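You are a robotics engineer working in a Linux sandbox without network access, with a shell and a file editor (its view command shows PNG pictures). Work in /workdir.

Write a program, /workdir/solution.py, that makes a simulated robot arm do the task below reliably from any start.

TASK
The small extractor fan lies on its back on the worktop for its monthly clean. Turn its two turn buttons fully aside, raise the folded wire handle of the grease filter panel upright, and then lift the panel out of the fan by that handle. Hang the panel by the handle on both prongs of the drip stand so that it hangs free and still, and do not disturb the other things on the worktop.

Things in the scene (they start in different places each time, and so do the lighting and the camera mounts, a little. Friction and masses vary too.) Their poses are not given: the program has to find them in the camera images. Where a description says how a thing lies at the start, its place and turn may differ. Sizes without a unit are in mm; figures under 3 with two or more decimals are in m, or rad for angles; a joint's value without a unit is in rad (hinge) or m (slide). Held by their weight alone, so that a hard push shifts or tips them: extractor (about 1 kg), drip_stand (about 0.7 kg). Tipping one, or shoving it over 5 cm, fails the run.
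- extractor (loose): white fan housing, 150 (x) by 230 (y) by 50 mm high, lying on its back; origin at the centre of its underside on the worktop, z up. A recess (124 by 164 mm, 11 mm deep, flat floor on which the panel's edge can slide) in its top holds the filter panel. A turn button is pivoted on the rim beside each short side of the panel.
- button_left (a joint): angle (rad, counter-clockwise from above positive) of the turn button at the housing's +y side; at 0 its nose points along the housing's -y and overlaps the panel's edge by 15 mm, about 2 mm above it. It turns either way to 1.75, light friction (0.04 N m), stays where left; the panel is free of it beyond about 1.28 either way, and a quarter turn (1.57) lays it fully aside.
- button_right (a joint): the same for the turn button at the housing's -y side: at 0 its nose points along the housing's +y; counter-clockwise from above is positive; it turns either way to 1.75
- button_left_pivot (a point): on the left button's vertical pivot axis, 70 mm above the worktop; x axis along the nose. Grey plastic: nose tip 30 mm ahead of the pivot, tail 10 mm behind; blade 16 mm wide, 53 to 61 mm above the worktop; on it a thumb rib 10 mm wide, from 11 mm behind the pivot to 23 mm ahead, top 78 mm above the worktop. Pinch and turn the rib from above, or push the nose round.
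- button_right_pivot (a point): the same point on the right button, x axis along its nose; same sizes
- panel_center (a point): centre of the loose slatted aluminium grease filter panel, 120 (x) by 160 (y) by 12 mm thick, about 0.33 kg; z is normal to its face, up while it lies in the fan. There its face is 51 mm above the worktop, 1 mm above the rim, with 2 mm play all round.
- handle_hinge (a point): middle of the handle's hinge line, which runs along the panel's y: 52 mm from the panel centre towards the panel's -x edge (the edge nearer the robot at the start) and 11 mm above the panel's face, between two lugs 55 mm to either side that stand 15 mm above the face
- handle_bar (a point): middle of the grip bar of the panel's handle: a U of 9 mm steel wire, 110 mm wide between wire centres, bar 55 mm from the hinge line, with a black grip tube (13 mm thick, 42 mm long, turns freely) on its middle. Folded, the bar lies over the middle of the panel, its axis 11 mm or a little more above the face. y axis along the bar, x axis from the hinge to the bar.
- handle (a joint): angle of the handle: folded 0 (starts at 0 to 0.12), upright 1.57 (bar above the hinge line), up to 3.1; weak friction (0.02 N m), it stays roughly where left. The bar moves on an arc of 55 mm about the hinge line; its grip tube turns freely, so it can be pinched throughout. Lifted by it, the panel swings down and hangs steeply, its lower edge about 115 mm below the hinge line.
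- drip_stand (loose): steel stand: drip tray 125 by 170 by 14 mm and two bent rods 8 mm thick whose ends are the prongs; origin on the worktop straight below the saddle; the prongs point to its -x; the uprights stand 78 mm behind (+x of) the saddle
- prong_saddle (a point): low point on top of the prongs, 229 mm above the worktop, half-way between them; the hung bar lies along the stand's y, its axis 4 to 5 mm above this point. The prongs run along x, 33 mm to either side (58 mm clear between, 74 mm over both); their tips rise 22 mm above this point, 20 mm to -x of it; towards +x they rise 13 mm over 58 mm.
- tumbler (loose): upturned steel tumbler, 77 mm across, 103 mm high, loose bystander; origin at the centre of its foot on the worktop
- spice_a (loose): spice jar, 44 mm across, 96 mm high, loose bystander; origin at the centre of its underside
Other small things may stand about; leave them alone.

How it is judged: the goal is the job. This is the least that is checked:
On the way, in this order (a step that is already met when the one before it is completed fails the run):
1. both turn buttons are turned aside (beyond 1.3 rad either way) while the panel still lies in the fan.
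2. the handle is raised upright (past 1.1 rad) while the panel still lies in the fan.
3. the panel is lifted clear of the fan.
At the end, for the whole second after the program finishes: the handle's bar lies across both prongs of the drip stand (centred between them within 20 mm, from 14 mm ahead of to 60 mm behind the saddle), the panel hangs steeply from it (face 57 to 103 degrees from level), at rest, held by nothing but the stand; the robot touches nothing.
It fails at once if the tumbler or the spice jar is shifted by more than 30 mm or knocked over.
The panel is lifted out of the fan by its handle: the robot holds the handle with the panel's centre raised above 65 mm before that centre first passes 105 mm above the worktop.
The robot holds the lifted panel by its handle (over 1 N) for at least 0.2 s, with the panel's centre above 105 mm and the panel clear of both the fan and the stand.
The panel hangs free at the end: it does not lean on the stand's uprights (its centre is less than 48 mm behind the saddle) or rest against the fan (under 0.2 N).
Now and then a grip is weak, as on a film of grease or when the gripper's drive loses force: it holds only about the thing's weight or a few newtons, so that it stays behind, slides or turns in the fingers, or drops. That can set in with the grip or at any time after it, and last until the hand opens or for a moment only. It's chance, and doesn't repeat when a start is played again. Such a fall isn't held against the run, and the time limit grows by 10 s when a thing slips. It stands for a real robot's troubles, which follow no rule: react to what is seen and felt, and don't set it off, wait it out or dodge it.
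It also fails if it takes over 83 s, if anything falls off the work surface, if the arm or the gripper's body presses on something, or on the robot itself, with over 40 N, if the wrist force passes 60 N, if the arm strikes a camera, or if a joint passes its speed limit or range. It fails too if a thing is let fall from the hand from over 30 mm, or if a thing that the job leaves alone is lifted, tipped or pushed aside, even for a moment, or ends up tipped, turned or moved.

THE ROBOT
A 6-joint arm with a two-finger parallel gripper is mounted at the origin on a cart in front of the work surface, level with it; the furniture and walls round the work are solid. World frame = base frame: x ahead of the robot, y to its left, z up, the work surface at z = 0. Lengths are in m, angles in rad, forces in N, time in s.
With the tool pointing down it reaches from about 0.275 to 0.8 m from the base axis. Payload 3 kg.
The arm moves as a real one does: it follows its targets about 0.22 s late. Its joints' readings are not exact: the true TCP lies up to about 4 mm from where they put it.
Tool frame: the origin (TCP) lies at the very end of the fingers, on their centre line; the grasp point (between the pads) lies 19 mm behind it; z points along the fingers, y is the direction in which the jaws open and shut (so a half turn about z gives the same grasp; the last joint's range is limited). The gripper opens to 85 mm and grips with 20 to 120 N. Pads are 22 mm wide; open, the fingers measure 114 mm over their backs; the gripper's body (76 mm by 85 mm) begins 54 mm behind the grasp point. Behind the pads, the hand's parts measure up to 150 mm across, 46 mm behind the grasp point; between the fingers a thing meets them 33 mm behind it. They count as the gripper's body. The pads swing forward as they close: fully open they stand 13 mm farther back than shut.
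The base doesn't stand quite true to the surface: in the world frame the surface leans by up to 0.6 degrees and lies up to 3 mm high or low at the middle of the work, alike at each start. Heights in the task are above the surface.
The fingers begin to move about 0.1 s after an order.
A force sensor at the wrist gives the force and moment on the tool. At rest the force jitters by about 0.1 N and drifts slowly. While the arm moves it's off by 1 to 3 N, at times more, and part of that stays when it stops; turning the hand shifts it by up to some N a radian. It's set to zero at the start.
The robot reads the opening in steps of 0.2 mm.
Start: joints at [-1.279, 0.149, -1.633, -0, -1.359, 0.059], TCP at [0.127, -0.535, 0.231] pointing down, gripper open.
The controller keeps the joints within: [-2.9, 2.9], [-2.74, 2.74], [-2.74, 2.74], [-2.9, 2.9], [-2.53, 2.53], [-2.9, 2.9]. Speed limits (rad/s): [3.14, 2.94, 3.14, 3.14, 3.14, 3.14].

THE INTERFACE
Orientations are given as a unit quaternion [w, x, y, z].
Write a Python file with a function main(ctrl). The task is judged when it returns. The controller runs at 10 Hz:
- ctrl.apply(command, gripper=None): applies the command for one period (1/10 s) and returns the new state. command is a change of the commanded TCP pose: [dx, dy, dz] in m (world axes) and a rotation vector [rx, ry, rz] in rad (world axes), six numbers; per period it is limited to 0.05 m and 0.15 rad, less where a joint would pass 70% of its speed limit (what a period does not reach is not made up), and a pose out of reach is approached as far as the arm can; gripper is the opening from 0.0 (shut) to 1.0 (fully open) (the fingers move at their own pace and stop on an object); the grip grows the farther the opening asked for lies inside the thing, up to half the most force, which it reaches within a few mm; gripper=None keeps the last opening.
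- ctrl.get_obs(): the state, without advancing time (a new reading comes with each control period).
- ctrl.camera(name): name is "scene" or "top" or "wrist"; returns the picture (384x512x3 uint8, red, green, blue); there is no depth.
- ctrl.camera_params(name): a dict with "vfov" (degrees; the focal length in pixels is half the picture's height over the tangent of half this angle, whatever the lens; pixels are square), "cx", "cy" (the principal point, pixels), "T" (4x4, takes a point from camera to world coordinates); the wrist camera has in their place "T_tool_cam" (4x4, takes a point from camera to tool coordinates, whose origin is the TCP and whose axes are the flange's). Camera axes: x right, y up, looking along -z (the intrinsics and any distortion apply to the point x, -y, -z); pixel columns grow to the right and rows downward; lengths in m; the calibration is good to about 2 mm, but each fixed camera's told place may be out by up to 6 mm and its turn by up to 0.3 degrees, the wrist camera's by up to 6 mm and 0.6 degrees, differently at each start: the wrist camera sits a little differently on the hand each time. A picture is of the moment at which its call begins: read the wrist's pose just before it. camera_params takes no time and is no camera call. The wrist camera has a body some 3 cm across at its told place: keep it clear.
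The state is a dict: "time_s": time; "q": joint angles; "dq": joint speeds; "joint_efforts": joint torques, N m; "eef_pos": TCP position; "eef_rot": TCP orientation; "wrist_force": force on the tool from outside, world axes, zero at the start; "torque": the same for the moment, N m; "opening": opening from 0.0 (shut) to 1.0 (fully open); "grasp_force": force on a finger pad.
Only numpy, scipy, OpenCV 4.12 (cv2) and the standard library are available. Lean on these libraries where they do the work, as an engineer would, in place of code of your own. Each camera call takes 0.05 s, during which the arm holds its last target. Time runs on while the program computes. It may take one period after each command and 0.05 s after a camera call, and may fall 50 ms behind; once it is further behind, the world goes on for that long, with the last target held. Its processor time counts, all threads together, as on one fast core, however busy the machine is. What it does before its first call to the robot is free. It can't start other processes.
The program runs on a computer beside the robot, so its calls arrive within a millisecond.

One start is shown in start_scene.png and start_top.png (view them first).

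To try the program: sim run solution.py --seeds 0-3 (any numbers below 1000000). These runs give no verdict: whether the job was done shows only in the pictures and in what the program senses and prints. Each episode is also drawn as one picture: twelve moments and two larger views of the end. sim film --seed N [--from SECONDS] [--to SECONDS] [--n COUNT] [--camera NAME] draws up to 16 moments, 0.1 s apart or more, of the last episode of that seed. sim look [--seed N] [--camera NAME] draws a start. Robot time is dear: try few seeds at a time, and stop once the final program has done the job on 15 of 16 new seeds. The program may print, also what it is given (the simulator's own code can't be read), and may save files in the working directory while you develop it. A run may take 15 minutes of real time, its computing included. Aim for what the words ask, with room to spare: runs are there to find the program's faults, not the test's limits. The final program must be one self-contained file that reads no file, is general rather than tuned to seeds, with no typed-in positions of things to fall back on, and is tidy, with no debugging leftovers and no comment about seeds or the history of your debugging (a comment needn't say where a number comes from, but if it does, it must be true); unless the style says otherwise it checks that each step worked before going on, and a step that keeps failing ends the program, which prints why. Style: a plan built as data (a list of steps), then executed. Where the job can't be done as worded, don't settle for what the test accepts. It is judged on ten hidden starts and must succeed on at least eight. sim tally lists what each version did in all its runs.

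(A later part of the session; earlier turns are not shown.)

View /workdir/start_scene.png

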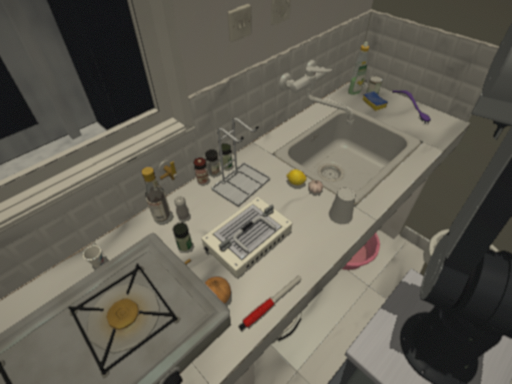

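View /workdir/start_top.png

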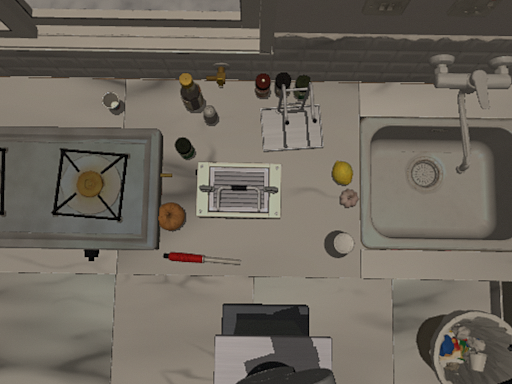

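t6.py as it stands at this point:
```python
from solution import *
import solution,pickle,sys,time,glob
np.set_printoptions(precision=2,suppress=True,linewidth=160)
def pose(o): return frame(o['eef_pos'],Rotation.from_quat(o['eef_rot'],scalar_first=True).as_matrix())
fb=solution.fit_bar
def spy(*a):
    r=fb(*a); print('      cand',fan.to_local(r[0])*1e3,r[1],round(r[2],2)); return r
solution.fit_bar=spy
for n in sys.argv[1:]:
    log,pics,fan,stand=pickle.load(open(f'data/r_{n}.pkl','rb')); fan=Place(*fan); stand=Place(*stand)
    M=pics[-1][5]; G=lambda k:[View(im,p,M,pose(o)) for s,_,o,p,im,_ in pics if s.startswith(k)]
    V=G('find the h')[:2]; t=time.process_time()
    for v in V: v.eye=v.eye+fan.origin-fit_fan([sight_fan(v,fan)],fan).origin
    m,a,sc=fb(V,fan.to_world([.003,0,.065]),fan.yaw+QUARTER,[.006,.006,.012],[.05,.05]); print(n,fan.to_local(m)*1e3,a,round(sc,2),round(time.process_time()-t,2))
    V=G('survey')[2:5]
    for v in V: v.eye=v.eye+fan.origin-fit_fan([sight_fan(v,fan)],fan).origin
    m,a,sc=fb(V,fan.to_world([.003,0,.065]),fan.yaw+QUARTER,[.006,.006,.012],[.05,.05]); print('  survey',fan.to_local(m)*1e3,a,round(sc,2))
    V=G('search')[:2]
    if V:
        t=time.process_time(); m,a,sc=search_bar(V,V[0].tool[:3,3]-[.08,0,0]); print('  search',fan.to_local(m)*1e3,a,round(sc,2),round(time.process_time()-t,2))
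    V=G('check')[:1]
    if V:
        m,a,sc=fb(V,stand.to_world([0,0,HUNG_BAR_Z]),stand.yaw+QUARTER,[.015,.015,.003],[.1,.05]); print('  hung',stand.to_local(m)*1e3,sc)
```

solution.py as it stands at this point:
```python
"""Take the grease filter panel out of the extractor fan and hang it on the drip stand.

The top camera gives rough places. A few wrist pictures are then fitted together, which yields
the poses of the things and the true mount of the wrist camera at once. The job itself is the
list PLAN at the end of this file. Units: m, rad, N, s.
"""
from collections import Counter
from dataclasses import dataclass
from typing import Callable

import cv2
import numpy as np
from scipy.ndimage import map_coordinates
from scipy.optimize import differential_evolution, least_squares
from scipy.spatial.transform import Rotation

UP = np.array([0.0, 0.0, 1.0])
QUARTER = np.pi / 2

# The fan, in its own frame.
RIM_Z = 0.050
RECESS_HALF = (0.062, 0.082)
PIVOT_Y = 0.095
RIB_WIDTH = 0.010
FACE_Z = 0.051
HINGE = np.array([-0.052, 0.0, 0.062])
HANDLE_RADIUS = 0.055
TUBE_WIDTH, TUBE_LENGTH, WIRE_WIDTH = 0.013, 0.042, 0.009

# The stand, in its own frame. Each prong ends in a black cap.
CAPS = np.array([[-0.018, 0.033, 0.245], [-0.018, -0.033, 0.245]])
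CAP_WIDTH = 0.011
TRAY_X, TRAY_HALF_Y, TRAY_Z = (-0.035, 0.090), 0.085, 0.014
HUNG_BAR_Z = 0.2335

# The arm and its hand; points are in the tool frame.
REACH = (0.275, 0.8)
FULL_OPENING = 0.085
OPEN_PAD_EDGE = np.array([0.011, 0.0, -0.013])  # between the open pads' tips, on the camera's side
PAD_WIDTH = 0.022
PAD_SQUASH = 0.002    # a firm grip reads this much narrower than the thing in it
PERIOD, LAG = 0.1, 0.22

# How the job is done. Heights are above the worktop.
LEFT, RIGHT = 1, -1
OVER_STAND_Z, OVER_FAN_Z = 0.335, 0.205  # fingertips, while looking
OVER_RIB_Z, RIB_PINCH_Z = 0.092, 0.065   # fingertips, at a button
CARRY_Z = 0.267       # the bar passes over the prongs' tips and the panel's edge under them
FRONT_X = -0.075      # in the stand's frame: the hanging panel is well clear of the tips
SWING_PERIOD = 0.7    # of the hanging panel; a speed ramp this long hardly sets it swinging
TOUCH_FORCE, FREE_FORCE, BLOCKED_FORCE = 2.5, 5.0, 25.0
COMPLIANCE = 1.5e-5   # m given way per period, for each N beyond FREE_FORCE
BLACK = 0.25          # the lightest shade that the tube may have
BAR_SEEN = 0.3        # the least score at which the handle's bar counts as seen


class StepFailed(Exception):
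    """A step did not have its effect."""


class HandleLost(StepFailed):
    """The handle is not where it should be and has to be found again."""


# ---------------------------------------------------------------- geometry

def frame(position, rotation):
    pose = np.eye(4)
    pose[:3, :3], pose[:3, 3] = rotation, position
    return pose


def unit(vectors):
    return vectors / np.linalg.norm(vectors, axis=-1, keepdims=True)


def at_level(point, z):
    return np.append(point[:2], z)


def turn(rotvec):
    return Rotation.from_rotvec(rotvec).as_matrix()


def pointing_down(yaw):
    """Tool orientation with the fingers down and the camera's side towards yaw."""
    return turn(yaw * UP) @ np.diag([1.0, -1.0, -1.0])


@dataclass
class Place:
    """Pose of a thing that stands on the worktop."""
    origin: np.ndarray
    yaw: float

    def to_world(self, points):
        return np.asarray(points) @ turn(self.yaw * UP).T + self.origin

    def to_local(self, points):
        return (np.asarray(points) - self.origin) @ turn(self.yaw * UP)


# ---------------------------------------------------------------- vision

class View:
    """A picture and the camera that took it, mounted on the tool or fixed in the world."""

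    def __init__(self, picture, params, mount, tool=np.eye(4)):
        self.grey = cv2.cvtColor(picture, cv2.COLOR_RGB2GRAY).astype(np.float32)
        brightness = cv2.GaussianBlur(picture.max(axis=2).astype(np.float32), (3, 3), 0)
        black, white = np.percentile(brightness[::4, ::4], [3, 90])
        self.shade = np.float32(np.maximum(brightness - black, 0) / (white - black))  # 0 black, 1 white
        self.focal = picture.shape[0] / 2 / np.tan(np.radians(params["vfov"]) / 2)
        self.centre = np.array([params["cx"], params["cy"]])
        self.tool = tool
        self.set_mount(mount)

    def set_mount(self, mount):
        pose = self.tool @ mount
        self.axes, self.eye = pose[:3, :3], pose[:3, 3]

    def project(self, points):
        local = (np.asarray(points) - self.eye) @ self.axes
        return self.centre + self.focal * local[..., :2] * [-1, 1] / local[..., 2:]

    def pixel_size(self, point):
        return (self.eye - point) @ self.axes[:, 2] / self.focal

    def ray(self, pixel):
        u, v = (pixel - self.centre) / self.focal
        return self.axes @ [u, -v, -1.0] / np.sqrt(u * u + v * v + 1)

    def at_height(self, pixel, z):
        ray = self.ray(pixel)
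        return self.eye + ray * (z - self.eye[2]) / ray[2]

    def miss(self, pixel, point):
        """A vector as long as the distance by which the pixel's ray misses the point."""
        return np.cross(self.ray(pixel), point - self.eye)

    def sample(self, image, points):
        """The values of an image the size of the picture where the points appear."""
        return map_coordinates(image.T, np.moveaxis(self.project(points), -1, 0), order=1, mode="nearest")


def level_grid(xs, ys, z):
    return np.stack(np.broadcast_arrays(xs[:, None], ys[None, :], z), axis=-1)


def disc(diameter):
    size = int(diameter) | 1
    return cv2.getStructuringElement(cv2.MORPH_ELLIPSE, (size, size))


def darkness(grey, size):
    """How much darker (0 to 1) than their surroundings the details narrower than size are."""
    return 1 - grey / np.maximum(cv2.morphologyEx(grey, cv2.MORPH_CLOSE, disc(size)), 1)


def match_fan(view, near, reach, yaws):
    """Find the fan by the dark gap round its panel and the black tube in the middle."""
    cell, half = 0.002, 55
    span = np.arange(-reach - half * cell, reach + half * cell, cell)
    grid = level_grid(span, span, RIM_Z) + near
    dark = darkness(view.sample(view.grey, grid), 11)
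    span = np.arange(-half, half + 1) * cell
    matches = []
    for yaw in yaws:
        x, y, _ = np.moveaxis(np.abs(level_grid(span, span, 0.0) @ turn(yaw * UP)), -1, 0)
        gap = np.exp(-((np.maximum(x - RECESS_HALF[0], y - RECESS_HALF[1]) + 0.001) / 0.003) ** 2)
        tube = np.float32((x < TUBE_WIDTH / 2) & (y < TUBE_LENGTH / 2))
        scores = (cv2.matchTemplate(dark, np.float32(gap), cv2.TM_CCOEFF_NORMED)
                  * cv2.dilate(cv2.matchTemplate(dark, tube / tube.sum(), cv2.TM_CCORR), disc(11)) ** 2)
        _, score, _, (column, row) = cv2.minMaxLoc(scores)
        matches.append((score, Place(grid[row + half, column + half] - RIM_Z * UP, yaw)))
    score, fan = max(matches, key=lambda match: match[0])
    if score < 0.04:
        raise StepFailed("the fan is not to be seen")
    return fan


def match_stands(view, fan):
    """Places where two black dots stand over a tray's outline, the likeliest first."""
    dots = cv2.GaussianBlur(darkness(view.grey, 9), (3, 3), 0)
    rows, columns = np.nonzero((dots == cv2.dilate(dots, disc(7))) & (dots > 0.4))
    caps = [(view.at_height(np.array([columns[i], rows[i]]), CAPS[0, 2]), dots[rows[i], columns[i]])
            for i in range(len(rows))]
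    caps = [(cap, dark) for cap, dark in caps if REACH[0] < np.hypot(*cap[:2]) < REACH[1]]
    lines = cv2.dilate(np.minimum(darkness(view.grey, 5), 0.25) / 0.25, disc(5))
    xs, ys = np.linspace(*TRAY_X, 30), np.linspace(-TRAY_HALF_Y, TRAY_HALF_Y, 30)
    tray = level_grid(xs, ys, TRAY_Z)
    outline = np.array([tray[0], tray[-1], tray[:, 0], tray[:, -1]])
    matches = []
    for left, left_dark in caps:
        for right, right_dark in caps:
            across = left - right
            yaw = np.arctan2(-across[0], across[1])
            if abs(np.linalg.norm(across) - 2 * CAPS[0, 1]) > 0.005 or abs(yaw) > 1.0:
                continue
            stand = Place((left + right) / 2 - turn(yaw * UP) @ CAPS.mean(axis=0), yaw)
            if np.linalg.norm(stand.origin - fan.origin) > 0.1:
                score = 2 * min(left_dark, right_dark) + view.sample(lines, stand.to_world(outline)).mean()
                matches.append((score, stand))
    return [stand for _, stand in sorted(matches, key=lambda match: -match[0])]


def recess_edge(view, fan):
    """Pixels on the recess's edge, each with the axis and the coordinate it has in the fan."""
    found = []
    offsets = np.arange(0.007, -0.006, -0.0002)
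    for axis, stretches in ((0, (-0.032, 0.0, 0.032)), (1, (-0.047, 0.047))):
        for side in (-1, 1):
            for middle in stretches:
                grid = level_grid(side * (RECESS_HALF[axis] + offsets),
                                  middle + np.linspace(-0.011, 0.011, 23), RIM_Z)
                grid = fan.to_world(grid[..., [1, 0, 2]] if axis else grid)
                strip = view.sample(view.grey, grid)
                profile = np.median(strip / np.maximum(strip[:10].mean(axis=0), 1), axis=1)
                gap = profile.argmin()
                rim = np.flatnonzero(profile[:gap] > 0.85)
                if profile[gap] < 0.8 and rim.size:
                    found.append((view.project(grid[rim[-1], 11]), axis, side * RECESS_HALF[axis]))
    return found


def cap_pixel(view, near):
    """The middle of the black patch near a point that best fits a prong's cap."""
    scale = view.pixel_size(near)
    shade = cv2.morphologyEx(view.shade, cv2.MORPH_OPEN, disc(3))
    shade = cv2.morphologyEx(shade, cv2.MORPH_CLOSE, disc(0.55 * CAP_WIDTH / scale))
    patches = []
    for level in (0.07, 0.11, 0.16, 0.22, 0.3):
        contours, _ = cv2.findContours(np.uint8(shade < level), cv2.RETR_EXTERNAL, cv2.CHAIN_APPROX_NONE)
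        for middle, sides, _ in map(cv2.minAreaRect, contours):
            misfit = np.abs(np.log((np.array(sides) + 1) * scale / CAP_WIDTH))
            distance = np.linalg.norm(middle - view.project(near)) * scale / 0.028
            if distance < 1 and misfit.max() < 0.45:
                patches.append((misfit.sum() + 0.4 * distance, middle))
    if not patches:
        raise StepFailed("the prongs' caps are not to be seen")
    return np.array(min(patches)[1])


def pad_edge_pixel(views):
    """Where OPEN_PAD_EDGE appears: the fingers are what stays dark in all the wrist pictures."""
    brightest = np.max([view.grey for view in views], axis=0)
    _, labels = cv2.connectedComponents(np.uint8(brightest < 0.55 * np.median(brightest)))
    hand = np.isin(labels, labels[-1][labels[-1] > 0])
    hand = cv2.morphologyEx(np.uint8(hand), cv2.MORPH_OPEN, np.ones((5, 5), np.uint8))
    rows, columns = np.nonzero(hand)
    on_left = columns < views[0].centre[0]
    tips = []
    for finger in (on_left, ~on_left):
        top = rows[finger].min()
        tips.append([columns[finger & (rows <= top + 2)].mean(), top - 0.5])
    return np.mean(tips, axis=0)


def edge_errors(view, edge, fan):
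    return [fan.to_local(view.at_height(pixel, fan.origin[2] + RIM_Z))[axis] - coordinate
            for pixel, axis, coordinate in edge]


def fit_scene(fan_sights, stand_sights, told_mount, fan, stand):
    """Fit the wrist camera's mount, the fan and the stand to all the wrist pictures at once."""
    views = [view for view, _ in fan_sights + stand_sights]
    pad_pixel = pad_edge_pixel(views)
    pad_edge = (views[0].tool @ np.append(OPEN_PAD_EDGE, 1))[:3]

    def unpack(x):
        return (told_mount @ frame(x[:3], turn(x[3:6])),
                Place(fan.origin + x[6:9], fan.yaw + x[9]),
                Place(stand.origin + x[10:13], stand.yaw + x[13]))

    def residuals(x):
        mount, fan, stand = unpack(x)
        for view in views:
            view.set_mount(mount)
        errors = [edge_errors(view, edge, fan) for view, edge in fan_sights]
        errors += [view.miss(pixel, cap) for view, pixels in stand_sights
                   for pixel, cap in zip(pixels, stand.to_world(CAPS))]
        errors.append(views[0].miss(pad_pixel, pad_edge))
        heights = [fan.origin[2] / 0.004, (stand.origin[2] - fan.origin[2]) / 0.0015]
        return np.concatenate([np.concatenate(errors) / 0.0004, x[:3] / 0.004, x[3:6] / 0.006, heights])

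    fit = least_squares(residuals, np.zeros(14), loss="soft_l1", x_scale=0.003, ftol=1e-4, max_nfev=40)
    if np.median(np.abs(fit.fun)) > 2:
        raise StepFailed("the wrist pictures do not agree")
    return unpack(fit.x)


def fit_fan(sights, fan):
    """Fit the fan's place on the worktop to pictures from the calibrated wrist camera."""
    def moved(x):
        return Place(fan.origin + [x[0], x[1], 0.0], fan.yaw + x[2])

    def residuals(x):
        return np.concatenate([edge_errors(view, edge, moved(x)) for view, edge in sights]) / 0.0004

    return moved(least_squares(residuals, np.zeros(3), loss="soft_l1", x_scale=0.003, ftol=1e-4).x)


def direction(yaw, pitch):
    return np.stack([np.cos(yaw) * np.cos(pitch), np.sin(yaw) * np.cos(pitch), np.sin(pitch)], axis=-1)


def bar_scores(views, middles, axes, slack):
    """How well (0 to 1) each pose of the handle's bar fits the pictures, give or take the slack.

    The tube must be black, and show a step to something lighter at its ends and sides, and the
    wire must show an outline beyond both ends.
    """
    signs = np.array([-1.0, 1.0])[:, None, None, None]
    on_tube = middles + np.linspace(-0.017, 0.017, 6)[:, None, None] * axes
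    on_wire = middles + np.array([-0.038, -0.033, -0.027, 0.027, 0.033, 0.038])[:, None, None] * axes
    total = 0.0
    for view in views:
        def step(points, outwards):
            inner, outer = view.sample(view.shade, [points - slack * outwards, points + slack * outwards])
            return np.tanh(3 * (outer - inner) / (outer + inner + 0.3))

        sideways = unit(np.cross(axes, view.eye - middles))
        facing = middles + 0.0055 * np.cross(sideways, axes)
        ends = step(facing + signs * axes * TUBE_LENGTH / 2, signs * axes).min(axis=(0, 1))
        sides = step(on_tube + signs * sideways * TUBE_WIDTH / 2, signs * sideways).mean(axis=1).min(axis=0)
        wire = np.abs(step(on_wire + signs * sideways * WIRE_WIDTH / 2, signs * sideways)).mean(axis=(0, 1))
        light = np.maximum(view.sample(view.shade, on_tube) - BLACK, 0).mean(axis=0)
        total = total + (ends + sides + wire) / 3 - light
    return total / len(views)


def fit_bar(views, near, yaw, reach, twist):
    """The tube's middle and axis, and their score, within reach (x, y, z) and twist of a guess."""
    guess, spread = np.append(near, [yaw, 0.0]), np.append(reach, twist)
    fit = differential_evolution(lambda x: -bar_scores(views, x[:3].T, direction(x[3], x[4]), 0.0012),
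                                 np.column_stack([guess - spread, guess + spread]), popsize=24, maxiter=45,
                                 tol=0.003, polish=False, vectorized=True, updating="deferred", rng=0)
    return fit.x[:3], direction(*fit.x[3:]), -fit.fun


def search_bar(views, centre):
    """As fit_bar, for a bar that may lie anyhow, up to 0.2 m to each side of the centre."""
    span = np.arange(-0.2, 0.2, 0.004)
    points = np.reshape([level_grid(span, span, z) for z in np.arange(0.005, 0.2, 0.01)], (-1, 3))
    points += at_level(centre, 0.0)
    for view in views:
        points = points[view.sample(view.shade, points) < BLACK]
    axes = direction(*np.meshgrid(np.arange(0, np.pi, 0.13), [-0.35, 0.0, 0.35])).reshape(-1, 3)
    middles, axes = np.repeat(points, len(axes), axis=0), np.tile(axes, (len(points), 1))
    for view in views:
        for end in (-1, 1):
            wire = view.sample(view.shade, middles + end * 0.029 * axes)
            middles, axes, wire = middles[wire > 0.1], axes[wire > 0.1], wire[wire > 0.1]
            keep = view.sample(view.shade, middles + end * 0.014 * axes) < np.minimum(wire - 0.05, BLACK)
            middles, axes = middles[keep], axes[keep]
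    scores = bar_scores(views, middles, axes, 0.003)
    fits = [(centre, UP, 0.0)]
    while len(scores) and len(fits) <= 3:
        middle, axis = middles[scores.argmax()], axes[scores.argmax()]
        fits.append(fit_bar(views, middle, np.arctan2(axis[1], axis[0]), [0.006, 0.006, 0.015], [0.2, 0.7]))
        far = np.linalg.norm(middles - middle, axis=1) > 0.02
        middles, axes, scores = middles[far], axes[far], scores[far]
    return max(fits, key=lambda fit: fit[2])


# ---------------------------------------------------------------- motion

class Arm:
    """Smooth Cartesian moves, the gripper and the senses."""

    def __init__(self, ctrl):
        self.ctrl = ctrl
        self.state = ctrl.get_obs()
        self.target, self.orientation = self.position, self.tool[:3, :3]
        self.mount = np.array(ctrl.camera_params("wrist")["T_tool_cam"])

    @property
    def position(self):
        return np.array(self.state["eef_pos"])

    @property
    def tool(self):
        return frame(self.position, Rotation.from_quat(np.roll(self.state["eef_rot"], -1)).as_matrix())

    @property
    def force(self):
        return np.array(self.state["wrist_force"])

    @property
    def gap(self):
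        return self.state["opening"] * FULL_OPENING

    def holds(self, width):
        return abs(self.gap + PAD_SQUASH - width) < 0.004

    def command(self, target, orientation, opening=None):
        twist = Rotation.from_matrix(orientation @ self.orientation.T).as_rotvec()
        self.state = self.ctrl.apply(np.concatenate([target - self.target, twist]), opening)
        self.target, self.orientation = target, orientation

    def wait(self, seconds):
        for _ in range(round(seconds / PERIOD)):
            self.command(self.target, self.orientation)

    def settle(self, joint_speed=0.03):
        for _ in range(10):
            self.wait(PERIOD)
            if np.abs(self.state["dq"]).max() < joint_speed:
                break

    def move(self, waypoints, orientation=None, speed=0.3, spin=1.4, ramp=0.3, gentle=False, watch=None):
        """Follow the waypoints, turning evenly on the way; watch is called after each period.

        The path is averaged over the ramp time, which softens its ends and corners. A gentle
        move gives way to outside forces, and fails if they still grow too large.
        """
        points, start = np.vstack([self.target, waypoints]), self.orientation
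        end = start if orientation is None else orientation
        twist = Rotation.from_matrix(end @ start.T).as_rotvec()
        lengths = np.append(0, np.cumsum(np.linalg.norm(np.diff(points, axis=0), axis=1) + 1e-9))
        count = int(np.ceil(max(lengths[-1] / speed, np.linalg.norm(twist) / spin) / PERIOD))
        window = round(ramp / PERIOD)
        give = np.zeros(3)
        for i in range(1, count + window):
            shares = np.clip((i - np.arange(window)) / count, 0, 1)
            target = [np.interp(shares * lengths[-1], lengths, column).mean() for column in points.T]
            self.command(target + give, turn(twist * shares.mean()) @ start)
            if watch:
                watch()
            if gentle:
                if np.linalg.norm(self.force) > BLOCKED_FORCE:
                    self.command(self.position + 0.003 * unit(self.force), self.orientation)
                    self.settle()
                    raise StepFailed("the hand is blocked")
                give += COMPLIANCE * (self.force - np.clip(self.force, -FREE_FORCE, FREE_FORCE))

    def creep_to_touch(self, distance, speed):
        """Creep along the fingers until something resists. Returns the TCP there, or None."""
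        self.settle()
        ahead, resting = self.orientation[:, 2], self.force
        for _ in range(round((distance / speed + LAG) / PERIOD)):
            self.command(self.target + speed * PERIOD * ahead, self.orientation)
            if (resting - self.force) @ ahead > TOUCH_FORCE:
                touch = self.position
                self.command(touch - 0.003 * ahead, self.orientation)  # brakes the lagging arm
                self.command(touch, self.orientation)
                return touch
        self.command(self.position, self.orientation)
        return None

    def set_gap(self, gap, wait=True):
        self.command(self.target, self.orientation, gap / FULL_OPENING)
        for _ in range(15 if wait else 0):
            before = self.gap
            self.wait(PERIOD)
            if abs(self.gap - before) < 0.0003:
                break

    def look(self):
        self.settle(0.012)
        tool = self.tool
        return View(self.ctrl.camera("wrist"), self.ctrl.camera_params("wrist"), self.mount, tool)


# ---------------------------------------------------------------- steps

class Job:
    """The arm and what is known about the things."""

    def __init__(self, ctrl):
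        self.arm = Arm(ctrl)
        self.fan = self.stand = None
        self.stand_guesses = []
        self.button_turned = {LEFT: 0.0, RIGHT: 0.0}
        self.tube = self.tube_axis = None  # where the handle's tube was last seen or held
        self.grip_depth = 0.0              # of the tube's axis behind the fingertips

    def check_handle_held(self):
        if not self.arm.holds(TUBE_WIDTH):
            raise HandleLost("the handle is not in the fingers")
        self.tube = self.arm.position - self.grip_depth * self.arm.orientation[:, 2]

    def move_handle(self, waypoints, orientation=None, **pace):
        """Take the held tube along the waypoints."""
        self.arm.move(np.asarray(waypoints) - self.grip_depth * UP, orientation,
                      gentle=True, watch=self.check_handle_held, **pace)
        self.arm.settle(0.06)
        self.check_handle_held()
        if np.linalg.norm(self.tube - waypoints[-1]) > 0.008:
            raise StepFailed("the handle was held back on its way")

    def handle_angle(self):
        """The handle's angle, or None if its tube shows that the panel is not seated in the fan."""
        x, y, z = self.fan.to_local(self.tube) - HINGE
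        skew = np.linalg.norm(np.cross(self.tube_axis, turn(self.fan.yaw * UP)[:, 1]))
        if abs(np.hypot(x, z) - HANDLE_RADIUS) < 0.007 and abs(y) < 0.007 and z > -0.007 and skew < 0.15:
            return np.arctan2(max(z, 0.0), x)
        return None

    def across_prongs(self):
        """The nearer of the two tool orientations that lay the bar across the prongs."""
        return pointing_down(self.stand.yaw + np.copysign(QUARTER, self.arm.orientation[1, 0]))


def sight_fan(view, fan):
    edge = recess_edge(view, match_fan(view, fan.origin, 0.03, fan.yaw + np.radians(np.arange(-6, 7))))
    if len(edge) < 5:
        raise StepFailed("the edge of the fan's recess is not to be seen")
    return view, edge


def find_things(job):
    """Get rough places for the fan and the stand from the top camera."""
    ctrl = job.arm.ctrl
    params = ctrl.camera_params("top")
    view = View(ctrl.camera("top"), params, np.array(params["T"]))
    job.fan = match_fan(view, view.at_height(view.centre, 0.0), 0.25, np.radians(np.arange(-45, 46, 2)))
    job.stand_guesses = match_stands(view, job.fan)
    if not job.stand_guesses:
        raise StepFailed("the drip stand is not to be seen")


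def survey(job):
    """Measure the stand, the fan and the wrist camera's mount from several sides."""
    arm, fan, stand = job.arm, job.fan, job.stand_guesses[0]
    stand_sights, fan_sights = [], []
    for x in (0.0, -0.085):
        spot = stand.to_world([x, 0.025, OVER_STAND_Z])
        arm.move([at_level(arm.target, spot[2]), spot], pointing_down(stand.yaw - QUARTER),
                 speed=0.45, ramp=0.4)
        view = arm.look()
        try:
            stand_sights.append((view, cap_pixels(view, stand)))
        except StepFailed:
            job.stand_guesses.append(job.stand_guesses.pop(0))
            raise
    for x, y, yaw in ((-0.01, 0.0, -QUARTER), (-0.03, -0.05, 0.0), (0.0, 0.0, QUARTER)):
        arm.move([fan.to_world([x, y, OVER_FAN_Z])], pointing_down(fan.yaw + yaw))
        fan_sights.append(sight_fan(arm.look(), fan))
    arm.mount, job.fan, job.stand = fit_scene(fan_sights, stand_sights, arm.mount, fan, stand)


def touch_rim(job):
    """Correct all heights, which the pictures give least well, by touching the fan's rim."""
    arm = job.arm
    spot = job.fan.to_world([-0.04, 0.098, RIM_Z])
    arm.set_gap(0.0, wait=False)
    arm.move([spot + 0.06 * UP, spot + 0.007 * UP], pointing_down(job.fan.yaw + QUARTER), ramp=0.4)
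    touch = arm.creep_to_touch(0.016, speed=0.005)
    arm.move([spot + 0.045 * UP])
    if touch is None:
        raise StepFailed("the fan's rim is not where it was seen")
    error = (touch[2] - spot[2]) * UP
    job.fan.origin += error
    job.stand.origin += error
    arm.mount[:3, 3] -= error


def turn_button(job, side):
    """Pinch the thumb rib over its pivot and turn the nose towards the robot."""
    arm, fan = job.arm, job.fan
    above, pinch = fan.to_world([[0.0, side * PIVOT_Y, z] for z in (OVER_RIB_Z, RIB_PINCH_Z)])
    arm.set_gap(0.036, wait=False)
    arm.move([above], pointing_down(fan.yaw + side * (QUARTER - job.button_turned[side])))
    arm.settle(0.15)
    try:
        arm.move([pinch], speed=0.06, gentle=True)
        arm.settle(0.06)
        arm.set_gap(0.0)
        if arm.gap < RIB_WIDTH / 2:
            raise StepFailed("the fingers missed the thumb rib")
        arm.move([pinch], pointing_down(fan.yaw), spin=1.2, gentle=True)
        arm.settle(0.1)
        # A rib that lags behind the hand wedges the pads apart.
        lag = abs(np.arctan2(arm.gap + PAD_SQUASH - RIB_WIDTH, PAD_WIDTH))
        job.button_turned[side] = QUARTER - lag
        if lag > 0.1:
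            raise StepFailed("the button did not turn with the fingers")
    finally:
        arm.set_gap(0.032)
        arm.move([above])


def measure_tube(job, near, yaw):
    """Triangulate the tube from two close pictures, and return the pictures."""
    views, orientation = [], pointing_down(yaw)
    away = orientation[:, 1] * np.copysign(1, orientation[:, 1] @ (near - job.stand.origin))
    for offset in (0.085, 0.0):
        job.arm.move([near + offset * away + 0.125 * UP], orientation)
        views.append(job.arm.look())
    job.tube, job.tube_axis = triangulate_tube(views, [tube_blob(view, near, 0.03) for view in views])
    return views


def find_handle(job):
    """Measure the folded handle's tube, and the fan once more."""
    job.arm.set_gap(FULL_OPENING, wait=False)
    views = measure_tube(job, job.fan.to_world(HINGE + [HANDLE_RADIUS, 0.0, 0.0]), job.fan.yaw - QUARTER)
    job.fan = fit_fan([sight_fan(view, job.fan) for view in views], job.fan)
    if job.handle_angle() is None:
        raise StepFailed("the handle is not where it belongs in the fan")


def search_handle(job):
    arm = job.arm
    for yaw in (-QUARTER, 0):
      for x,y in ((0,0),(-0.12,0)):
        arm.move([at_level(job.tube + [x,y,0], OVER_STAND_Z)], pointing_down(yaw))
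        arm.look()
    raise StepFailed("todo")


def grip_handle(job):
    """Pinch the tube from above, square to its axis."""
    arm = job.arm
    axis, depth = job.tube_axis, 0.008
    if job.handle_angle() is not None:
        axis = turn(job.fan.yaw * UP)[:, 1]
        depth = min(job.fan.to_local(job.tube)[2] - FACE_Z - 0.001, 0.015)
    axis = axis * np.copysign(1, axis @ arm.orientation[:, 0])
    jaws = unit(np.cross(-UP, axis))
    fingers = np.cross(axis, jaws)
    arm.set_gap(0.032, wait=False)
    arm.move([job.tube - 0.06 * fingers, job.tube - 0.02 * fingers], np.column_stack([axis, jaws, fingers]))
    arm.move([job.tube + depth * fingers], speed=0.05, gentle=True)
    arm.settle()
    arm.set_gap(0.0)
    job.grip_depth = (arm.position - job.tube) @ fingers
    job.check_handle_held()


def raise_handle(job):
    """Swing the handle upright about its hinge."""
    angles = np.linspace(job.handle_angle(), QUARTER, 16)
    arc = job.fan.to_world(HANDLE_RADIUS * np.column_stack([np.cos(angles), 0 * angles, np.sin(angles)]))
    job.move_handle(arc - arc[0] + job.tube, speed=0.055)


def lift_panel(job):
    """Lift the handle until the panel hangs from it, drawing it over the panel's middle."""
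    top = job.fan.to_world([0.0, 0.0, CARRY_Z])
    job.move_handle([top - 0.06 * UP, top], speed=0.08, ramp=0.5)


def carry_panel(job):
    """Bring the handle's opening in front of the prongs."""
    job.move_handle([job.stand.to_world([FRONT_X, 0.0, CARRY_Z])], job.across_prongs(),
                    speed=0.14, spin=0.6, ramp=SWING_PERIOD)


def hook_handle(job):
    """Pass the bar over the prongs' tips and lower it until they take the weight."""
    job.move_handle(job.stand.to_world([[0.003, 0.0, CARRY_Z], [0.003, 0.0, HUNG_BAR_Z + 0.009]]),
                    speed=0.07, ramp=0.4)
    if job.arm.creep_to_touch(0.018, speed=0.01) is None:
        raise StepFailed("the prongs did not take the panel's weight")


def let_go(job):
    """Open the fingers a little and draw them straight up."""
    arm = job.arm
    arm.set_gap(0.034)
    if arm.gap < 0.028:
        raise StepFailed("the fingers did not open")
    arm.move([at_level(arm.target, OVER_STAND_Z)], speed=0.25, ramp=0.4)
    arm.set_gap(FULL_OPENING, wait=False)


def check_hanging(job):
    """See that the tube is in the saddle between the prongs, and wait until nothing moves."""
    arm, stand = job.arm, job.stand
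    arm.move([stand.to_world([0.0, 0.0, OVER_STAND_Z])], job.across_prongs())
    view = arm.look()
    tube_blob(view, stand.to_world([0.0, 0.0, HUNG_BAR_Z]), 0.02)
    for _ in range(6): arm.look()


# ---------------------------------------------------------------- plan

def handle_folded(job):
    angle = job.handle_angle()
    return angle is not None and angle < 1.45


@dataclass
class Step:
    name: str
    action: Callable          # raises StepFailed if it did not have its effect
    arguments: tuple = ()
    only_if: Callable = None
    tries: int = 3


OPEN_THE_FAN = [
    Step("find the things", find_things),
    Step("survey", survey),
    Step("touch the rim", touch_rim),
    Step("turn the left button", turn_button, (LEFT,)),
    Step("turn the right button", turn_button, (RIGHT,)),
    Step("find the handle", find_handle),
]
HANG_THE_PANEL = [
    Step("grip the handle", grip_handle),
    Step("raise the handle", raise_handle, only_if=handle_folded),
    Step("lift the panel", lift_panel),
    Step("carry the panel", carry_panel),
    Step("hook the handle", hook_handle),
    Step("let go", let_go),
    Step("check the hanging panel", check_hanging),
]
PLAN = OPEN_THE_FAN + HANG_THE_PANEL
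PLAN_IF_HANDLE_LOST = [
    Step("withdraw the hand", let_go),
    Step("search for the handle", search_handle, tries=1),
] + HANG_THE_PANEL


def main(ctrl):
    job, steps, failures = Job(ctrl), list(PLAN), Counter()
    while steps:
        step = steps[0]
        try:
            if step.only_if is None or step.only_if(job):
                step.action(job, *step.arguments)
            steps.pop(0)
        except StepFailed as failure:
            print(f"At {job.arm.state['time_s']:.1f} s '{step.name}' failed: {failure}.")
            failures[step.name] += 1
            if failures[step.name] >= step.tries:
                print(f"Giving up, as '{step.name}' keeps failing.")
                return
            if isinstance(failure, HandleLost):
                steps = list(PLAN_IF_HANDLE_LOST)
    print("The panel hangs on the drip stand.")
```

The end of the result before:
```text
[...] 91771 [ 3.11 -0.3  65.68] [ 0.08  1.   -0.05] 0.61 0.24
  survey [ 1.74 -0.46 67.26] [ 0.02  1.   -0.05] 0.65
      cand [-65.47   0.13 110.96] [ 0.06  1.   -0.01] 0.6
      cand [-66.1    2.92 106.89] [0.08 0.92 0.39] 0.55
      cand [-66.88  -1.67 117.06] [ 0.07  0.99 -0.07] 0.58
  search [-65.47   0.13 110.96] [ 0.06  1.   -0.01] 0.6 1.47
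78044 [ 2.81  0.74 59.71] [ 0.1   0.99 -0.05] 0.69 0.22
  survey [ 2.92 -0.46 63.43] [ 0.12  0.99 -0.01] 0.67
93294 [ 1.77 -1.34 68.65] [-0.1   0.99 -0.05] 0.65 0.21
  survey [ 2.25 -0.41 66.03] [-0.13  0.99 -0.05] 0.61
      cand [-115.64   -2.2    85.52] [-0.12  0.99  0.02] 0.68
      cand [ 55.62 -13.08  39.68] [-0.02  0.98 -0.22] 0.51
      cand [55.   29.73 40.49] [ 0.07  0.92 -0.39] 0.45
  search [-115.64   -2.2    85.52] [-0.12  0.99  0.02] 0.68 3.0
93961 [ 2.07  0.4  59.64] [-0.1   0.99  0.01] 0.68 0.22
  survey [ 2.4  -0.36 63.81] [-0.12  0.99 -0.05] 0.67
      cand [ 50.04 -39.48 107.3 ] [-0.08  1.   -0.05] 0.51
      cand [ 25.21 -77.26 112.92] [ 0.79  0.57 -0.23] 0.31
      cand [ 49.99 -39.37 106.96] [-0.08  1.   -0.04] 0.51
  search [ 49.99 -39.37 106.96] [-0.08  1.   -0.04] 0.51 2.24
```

```bash
cd /workdir; cat > ed.py <<'E'
s=open('solution.py').read()
def cut(a,b,new):
    global s
    i=s.index(a); j=s.index(b,i); s=s[:i]+new+s[j:]
def rep(a,b):
    global s
    assert s.count(a)==1,(a,s.count(a)); s=s.replace(a,b)
def save(): open('solution.py','w').write(s)
E
python3 - <<'E'
from ed import *
cut("def bar_scores","# ---------------------------------------------------------------- motion",'''def shade_step(view, points, outwards, slack):
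    """How clearly (-1 to 1) the picture gets lighter going outwards over the points."""
    inner, outer = view.sample(view.shade, [points - slack * outwards, points + slack * outwards])
    return np.tanh(3 * (outer - inner) / (outer + inner + 0.4))


def rod_outline(view, middles, axes, stations, width, slack):
    """The shade steps at the outline of rods, by side, station along the rod and rod."""
    outwards = BOTH_WAYS * unit(np.cross(axes, view.eye - middles))
    points = middles + np.asarray(stations)[:, None, None] * axes
    return shade_step(view, points + outwards * width / 2, outwards, slack)


def tube_ends(view, middles, axes, slack):
    """The lesser of the shade steps at the tube's two ends."""
    facing = middles + 0.0055 * unit(np.cross(np.cross(axes, view.eye - middles), axes))
    outwards = BOTH_WAYS * axes
    return shade_step(view, facing + outwards * TUBE_LENGTH / 2, outwards, slack).min(axis=(0, 1))


def bar_scores(views, middles, axes, slack):
    """How well (up to 1) poses of the bar fit: a black tube, with wire going on beyond its ends."""
    on_tube = np.linspace(-0.017, 0.017, 6)
    on_wire = [-0.038, -0.033, -0.027, 0.027, 0.033, 0.038]
    total = 0.0
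    for view in views:
        tube = rod_outline(view, middles, axes, on_tube, TUBE_WIDTH, slack).mean(axis=1).min(axis=0)
        wire = np.abs(rod_outline(view, middles, axes, on_wire, WIRE_WIDTH, slack)).mean(axis=(0, 1))
        shade = view.sample(view.shade, middles + on_tube[:, None, None] * axes)
        total += (tube_ends(view, middles, axes, slack) + tube + wire) / 3
        total -= np.maximum(shade - BLACK, 0).mean(axis=0)
    return total / len(views)


def legs_score(views, middle, axis):
    """How clearly (0 to 1) both legs of the handle leave the bar, whichever way they point."""
    level = unit(np.cross(axis, UP))
    ways = Rotation.from_rotvec(np.outer(np.arange(0, 2 * np.pi, 0.1), axis)).apply(level)
    legs = [[np.abs(rod_outline(view, middle + side * HANDLE_HALF_WIDTH * axis, ways,
                                np.linspace(0.016, 0.05, 6), WIRE_WIDTH, 0.0025).mean(axis=1))
             for view in views] for side in (-1, 1)]
    return np.mean(legs, axis=1).min(axis=(0, 1)).max()


def fit_bar(views, near, yaw, reach, twist):
    """The tube's middle, axis and score, within reach (x, y, z) and twist (yaw, pitch) of a guess."""
    guess, spread = np.append(near, [yaw, 0.0]), np.append(reach, twist)
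    fit = differential_evolution(lambda x: -bar_scores(views, x[:3].T, direction(x[3], x[4]), 0.0012),
                                 np.column_stack([guess - spread, guess + spread]), popsize=20, maxiter=40,
                                 tol=0.003, polish=False, vectorized=True, updating="deferred", seed=0)
    return fit.x[:3], direction(*fit.x[3:]), -fit.fun


def search_bar(views, centre):
    """As fit_bar, for a handle that lies anyhow near the centre; its legs add to the score."""
    span = np.arange(-0.2, 0.2, 0.004)
    points = np.reshape([level_grid(span, span, z) for z in np.arange(0.005, 0.2, 0.01)], (-1, 3))
    points += at_level(centre, 0.0)
    for view in views:
        points = points[view.sample(view.shade, points) < BLACK]
    axes = direction(*np.meshgrid(np.arange(0, np.pi, 0.13), [-0.35, 0.0, 0.35])).reshape(-1, 3)
    middles, axes = np.repeat(points, len(axes), axis=0), np.tile(axes, (len(points), 1))
    for view in views:
        for end in (-1, 1):
            tube, wire = (view.sample(view.shade, middles + end * along * axes) for along in (0.015, 0.027))
            keep = tube < np.minimum(wire - 0.07, BLACK)
            middles, axes = middles[keep], axes[keep]
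    scores = bar_scores(views, middles, axes, 0.003)
    fits = [(centre, UP, 0.0)]
    while len(scores) and len(fits) <= 3:
        near, axis = middles[scores.argmax()], axes[scores.argmax()]
        middle, axis, score = fit_bar(views, near, heading(axis), [0.006, 0.006, 0.015], [0.2, 0.7])
        fits.append((middle, axis, score + legs_score(views, middle, axis)))
        far = np.linalg.norm(middles - near, axis=1) > 0.03
        middles, axes, scores = middles[far], axes[far], scores[far]
    return max(fits, key=lambda fit: fit[2])


''')
cut("def direction(","def shade_step","")
rep("def at_level(",'''def direction(yaw, pitch):
    return np.stack([np.cos(yaw) * np.cos(pitch), np.sin(yaw) * np.cos(pitch), np.sin(pitch)], axis=-1)


def heading(vector):
    return np.arctan2(vector[1], vector[0])


def at_level(''')
rep("QUARTER = np.pi / 2\n","QUARTER = np.pi / 2\nBOTH_WAYS = np.array([-1.0, 1.0])[:, None, None, None]\n")
rep("HANDLE_RADIUS = 0.055","HANDLE_RADIUS, HANDLE_HALF_WIDTH = 0.055, 0.055")

cut("def survey(","def touch_rim",'''def survey(job):
    """Measure the stand, the fan, the handle and the wrist camera's mount from several sides."""
    arm, fan, stand = job.arm, job.fan, job.stand_guesses[0]
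    stand_sights, fan_sights = [], []
    for x in (0.0, -0.085):
        spot = stand.to_world([x, 0.025, OVER_STAND_Z])
        arm.move([at_level(arm.target, spot[2]), spot], pointing_down(stand.yaw - QUARTER),
                 speed=0.45, ramp=0.4)
        view = arm.look()
        try:
            stand_sights.append((view, [cap_pixel(view, cap) for cap in stand.to_world(CAPS)]))
        except StepFailed:
            job.stand_guesses.append(job.stand_guesses.pop(0))
            raise
    for x, y, yaw in ((-0.01, 0.0, -QUARTER), (-0.01, -0.04, 0.0), (0.0, 0.0, QUARTER)):
        arm.move([fan.to_world([x, y, OVER_FAN_Z])], pointing_down(fan.yaw + yaw))
        fan_sights.append(sight_fan(arm.look(), fan))
    arm.mount, job.fan, job.stand = fit_scene(fan_sights, stand_sights, arm.mount, fan, stand)
    job.tube = job.fan.to_world(HINGE + [HANDLE_RADIUS, 0.0, 0.0033])
    sight_folded_bar(job, [view for view, _ in fan_sights], 0.0033)


''')
rep("def find_things(",'''def sight_folded_bar(job, views, height_reach):
    tube, axis, score = fit_bar(views, job.tube, job.fan.yaw + QUARTER, [0.005, 0.005, height_reach], [0, 0])
    if score < BAR_SEEN:
        raise StepFailed("the folded handle is not to be seen")
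    job.tube, job.tube_axis = tube, axis


def find_things(''')
rep("    job.stand.origin += error\n","    job.stand.origin += error\n    job.tube += error\n")
rep('''        arm.set_gap(0.0)
        if arm.gap < RIB_WIDTH / 2:
''','''        arm.set_gap(RIB_WIDTH - 0.004)
        pinched = arm.gap
        if arm.state["grasp_force"] < 0.5:
''')
rep("arm.gap + PAD_SQUASH - RIB_WIDTH, PAD_WIDTH","arm.gap - min(pinched, RIB_WIDTH), PAD_WIDTH")
cut("def measure_tube(","def let_go",'''def find_handle(job):
    """Measure the fan and the folded handle again, as turning the buttons may have shifted them."""
    arm, fan = job.arm, job.fan
    arm.set_gap(FULL_OPENING, wait=False)
    arm.move([fan.to_world([0.0, 0.0, OVER_FAN_Z - 0.04])], pointing_down(fan.yaw - QUARTER))
    view, edge = sight_fan(arm.look(), fan)
    job.fan = fit_fan(view, edge, fan)
    job.tube = job.fan.to_world(fan.to_local(job.tube))
    sight_folded_bar(job, [view], 0.0)
    job.lift_spot = job.fan.origin


def search_handle(job):
    """Find the handle after it slipped. The panel topples towards the robot, so look that way."""
    arm, lost_at = job.arm, job.tube
    views = []
    for x in (0.03, -0.07, -0.17):
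        arm.move([at_level(lost_at + [x, 0.0, 0.0], OVER_STAND_Z)], pointing_down(-QUARTER))
        views.append(arm.look())
    tube, axis, score = search_bar(views, lost_at - [0.06, 0.0, 0.0])
    if score < HANDLE_SEEN:
        job.tube = job.fan.origin  # where the next try looks
        raise StepFailed("the handle is not to be seen")
    job.tube, job.tube_axis = tube, axis
    job.lift_spot = lost_at if job.handle_angle() is None else job.fan.origin


def grip_handle(job):
    """Pinch the tube square to its axis, from above or leaning away from the prongs."""
    arm = job.arm
    x, y, z = job.stand.to_local(job.tube)
    lean = np.clip(np.arctan2(x + 0.105, CAPS[0, 2] - z), 0.0, 0.7) if abs(y) < 0.14 else 0.0
    axis = job.tube_axis * np.copysign(1, job.tube_axis @ [1, -1, 0])  # within the last joint's range
    jaws = unit(np.cross(direction(job.stand.yaw, lean - QUARTER), axis))
    fingers = np.cross(axis, jaws)
    above = job.tube - fingers * (arm.target[2] - job.tube[2])
    arm.set_gap(0.034, wait=False)
    arm.move([above], np.column_stack([axis, jaws, fingers]))
    arm.move([job.tube - 0.025 * fingers])
    if job.handle_angle() is None:
        # What lies under the tube is not known: feel the way down.
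        arm.move([job.tube], speed=0.05, gentle=True)
        if arm.creep_to_touch(GRIP_DEPTH, speed=0.008) is not None:
            arm.move([arm.target - 0.002 * fingers])
    else:
        depth = min(job.fan.to_local(job.tube)[2] - FACE_Z - 0.001, GRIP_DEPTH)
        arm.move([job.tube + depth * fingers], speed=0.05, gentle=True)
    arm.settle()
    arm.set_gap(0.0)
    job.grip_depth = (arm.position - job.tube) @ fingers
    job.check_handle_held()


def raise_handle(job):
    """Swing the handle upright about its hinge."""
    angles = np.linspace(job.handle_angle(), QUARTER, 16)
    arc = HANDLE_RADIUS * direction(job.fan.yaw, angles)
    job.move_handle(job.arm.position + arc - arc[0], speed=0.055)


def lift_panel(job):
    """Lift the handle until the panel hangs from it, drawing it over the panel's lower edge."""
    x, y, _ = job.stand.to_local(job.lift_spot)
    top = job.stand.to_world([min(x, FRONT_X - 0.02), y, CARRY_Z])
    path = [top - 0.06 * UP, top] if job.arm.target[2] < top[2] - 0.06 else [top]
    job.move_handle(path, pointing_down(heading(job.arm.orientation[:, 0])), speed=0.08, ramp=0.5)


def carry_panel(job):
    """Bring the handle's opening in front of the prongs."""
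    job.move_handle([job.stand.to_world([FRONT_X, 0.0, CARRY_Z])], job.across_prongs(),
                    speed=0.14, spin=0.6, ramp=SWING_PERIOD)


def hook_handle(job):
    """Pass the bar over the prongs' tips and lower it until they take the weight."""
    path = [[0.003, 0.0, CARRY_Z], [0.003, 0.0, HUNG_BAR_Z + 0.002]]
    try:
        job.move_handle(job.stand.to_world(path), speed=0.07, ramp=0.4)
        if job.arm.creep_to_touch(job.grip_depth + 0.014, speed=0.01) is None:
            job.check_handle_held()
            raise StepFailed("the prongs did not take the panel's weight")
    except HandleLost:
        if job.stand.to_local(job.tube)[0] < CAPS[0, 0]:
            raise
        print("The handle slipped out over the prongs; looking whether they caught it.")


''')
cut("def check_hanging(","# ---------------------------------------------------------------- plan",'''def check_hanging(job):
    """See that the bar lies across the prongs, with its tube between them."""
    arm, stand = job.arm, job.stand
    arm.move([stand.to_world([0.0, 0.0, OVER_STAND_Z])], job.across_prongs())
    job.tube, _, score = fit_bar([arm.look()], stand.to_world([0.008, 0.0, HUNG_BAR_Z]), stand.yaw + QUARTER,
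                                 [0.018, 0.016, 0.0], [0.0, 0.0])
    if score < BAR_SEEN:
        raise HandleLost("the handle is not on the prongs")


def wait_until_still(job):
    """Watch the hanging panel until it has not moved for a whole swing."""
    panel = job.stand.to_world(level_grid(np.arange(-0.03, 0.045, 0.001), np.arange(-0.07, 0.07, 0.002), 0.12))
    recent = deque(maxlen=6)
    for _ in range(25):
        view = job.arm.look()
        recent.append(view.sample(view.shade, panel).mean(axis=1))
        if len(recent) == recent.maxlen and np.ptp(recent, axis=0).max() < 0.05:
            return
    raise StepFailed("the panel is still swinging")


''')
cut("def fit_fan(","def shade_step",'''def fit_fan(view, edge, fan):
    """Fit the fan's place on the worktop to a picture from the calibrated wrist camera."""
    def moved(x):
        return Place(fan.origin + [x[0], x[1], 0.0], fan.yaw + x[2])

    def residuals(x):
        return edge_errors(view, edge, moved(x)) / SIGHT_ERROR

    return moved(least_squares(residuals, np.zeros(3), loss="soft_l1", x_scale=0.003, ftol=1e-4).x)


''')
rep('''    return [fan.to_local(view.at_height(pixel, fan.origin[2] + RIM_Z))[axis] - coordinate
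            for pixel, axis, coordinate in edge]''','''    return np.array([fan.to_local(view.at_height(pixel, fan.origin[2] + RIM_Z))[axis] - coordinate
                     for pixel, axis, coordinate in edge])''')
rep("np.concatenate(errors) / 0.0004","np.concatenate(errors) / SIGHT_ERROR")
cut("# How the job is done.","class StepFailed",'''# How the job is done. Heights are those of the fingertips above the worktop.
LEFT, RIGHT = 1, -1
OVER_STAND_Z, OVER_FAN_Z = 0.335, 0.205
OVER_RIB_Z, RIB_PINCH_Z = 0.092, 0.065
GRIP_DEPTH = 0.012   # of the tube's axis behind the fingertips, where there is room
CARRY_Z = 0.259      # the bar clears the prongs' tips even if it slid down; the panel passes under them
FRONT_X = -0.075     # in the stand's frame: the hanging panel is well clear of the tips
SWING_PERIOD = 0.7   # of the hanging panel; a speed ramp this long hardly sets it swinging
TOUCH_FORCE, FREE_FORCE, BLOCKED_FORCE = 2.5, 5.0, 30.0
COMPLIANCE = 1.5e-5  # m given way per period, for each N beyond FREE_FORCE

# How pictures are read.
SIGHT_ERROR = 0.0004               # assumed for one feature in a wrist picture
BLACK = 0.25                       # the lightest shade that the tube may have
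BAR_SEEN, HANDLE_SEEN = 0.3, 0.5   # least scores for the bar alone, and for bar and legs


''')
cut("    def move_handle","    def handle_angle",'''    def move_handle(self, waypoints, orientation=None, **pace):
        """Move the fingertips with the handle in them, and check that it came along."""
        self.arm.move(waypoints, orientation, gentle=True, watch=self.check_handle_held, **pace)
        self.arm.settle(0.06)
        self.check_handle_held()
        if np.linalg.norm(self.arm.position - waypoints[-1]) > 0.008:
            raise StepFailed("the handle was held back on its way")

''')
rep("        self.grip_depth = 0.0              # of the tube's axis behind the fingertips\n","        self.lift_spot = None              # over which the panel is to be lifted\n        self.grip_depth = 0.0\n")
rep("import Counter","import Counter, deque")
rep("search_handle, tries=1)","search_handle)")
rep('''check_hanging),
''','''check_hanging),
    Step("wait until it is still", wait_until_still),
''')
save()
E
python3 - <<'E'
s=open('/workdir/t6.py').read()
a=s.index("    V=G('find the h')"); b=s.index("    V=G('search')")
s=s[:a]+"""    V=G('survey')[2:5]
    m,a,sc=fb(V,fan.to_world([.003,0,.065]),fan.yaw+QUARTER,[.006,.006,.012],[0,0]); print(n,'survey',fan.to_local(m)*1e3,a,round(sc,2))
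"""+s[b:]
s=s.replace("round(r[2],2))","round(r[2],2),round(legs_score(a[0],*r[:2]),2))")
s+="""        g=stand.to_world(level_grid(np.arange(-0.03, 0.045, 0.001), np.arange(-0.07, 0.07, 0.002), 0.12))
        P=[v.sample(v.shade,g).mean(1) for v in G('wait')]; print('  still',np.array([np.ptp(P[i:i+6],axis=0).max() for i in range(len(P)-5)]))
"""
open('/workdir/t6.py','w').write(s)
E
python3 t6.py 91995 91771 78044 93294 93961
```

```text
91995 survey [ 3.46  0.24 65.61] [0.06 1.   0.  ] 0.62
  hung [  3.81  -1.35 230.61] 0.6753814220428467
  still []
91771 survey [ 1.37  0.93 66.55] [0.05 1.   0.  ] 0.57
      cand [-65.42   0.1  110.8 ] [ 0.06  1.   -0.02] 0.57 0.2
      cand [-74.78  17.63  30.36] [0.02 0.98 0.18] 0.2 0.26
      cand [ 24.46 195.66  97.51] [-0.91  0.4  -0.11] 0.19 0.07
  search [-65.42   0.1  110.8 ] [ 0.06  1.   -0.02] 0.77 1.28
78044 survey [ 3.6  0.5 62.8] [0.08 1.   0.  ] 0.61
93294 survey [ 2.55  0.61 65.52] [-0.11  0.99  0.  ] 0.54
      cand [-115.66   -2.1    85.56] [-0.11  0.99  0.06] 0.63 0.15
      cand [ 55.41 -13.21  40.07] [-0.02  0.98 -0.2 ] 0.47 0.51
      cand [53.59 27.6  49.41] [ 0.06  0.89 -0.45] 0.37 0.33
  search [ 55.41 -13.21  40.07] [-0.02  0.98 -0.2 ] 0.98 2.61
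93961 survey [ 2.5   0.33 61.99] [-0.1   0.99  0.  ] 0.63
      cand [ 50.18 -39.5  107.36] [-0.08  1.   -0.04] 0.47 0.22
      cand [ 29.58 -74.47 100.09] [0.77 0.51 0.39] 0.31 0.23
      cand [ 39.31  26.04 116.29] [-0.51  0.78  0.35] 0.28 0.09
  search [ 50.18 -39.5  107.36] [-0.08  1.   -0.04] 0.7 2.2
```

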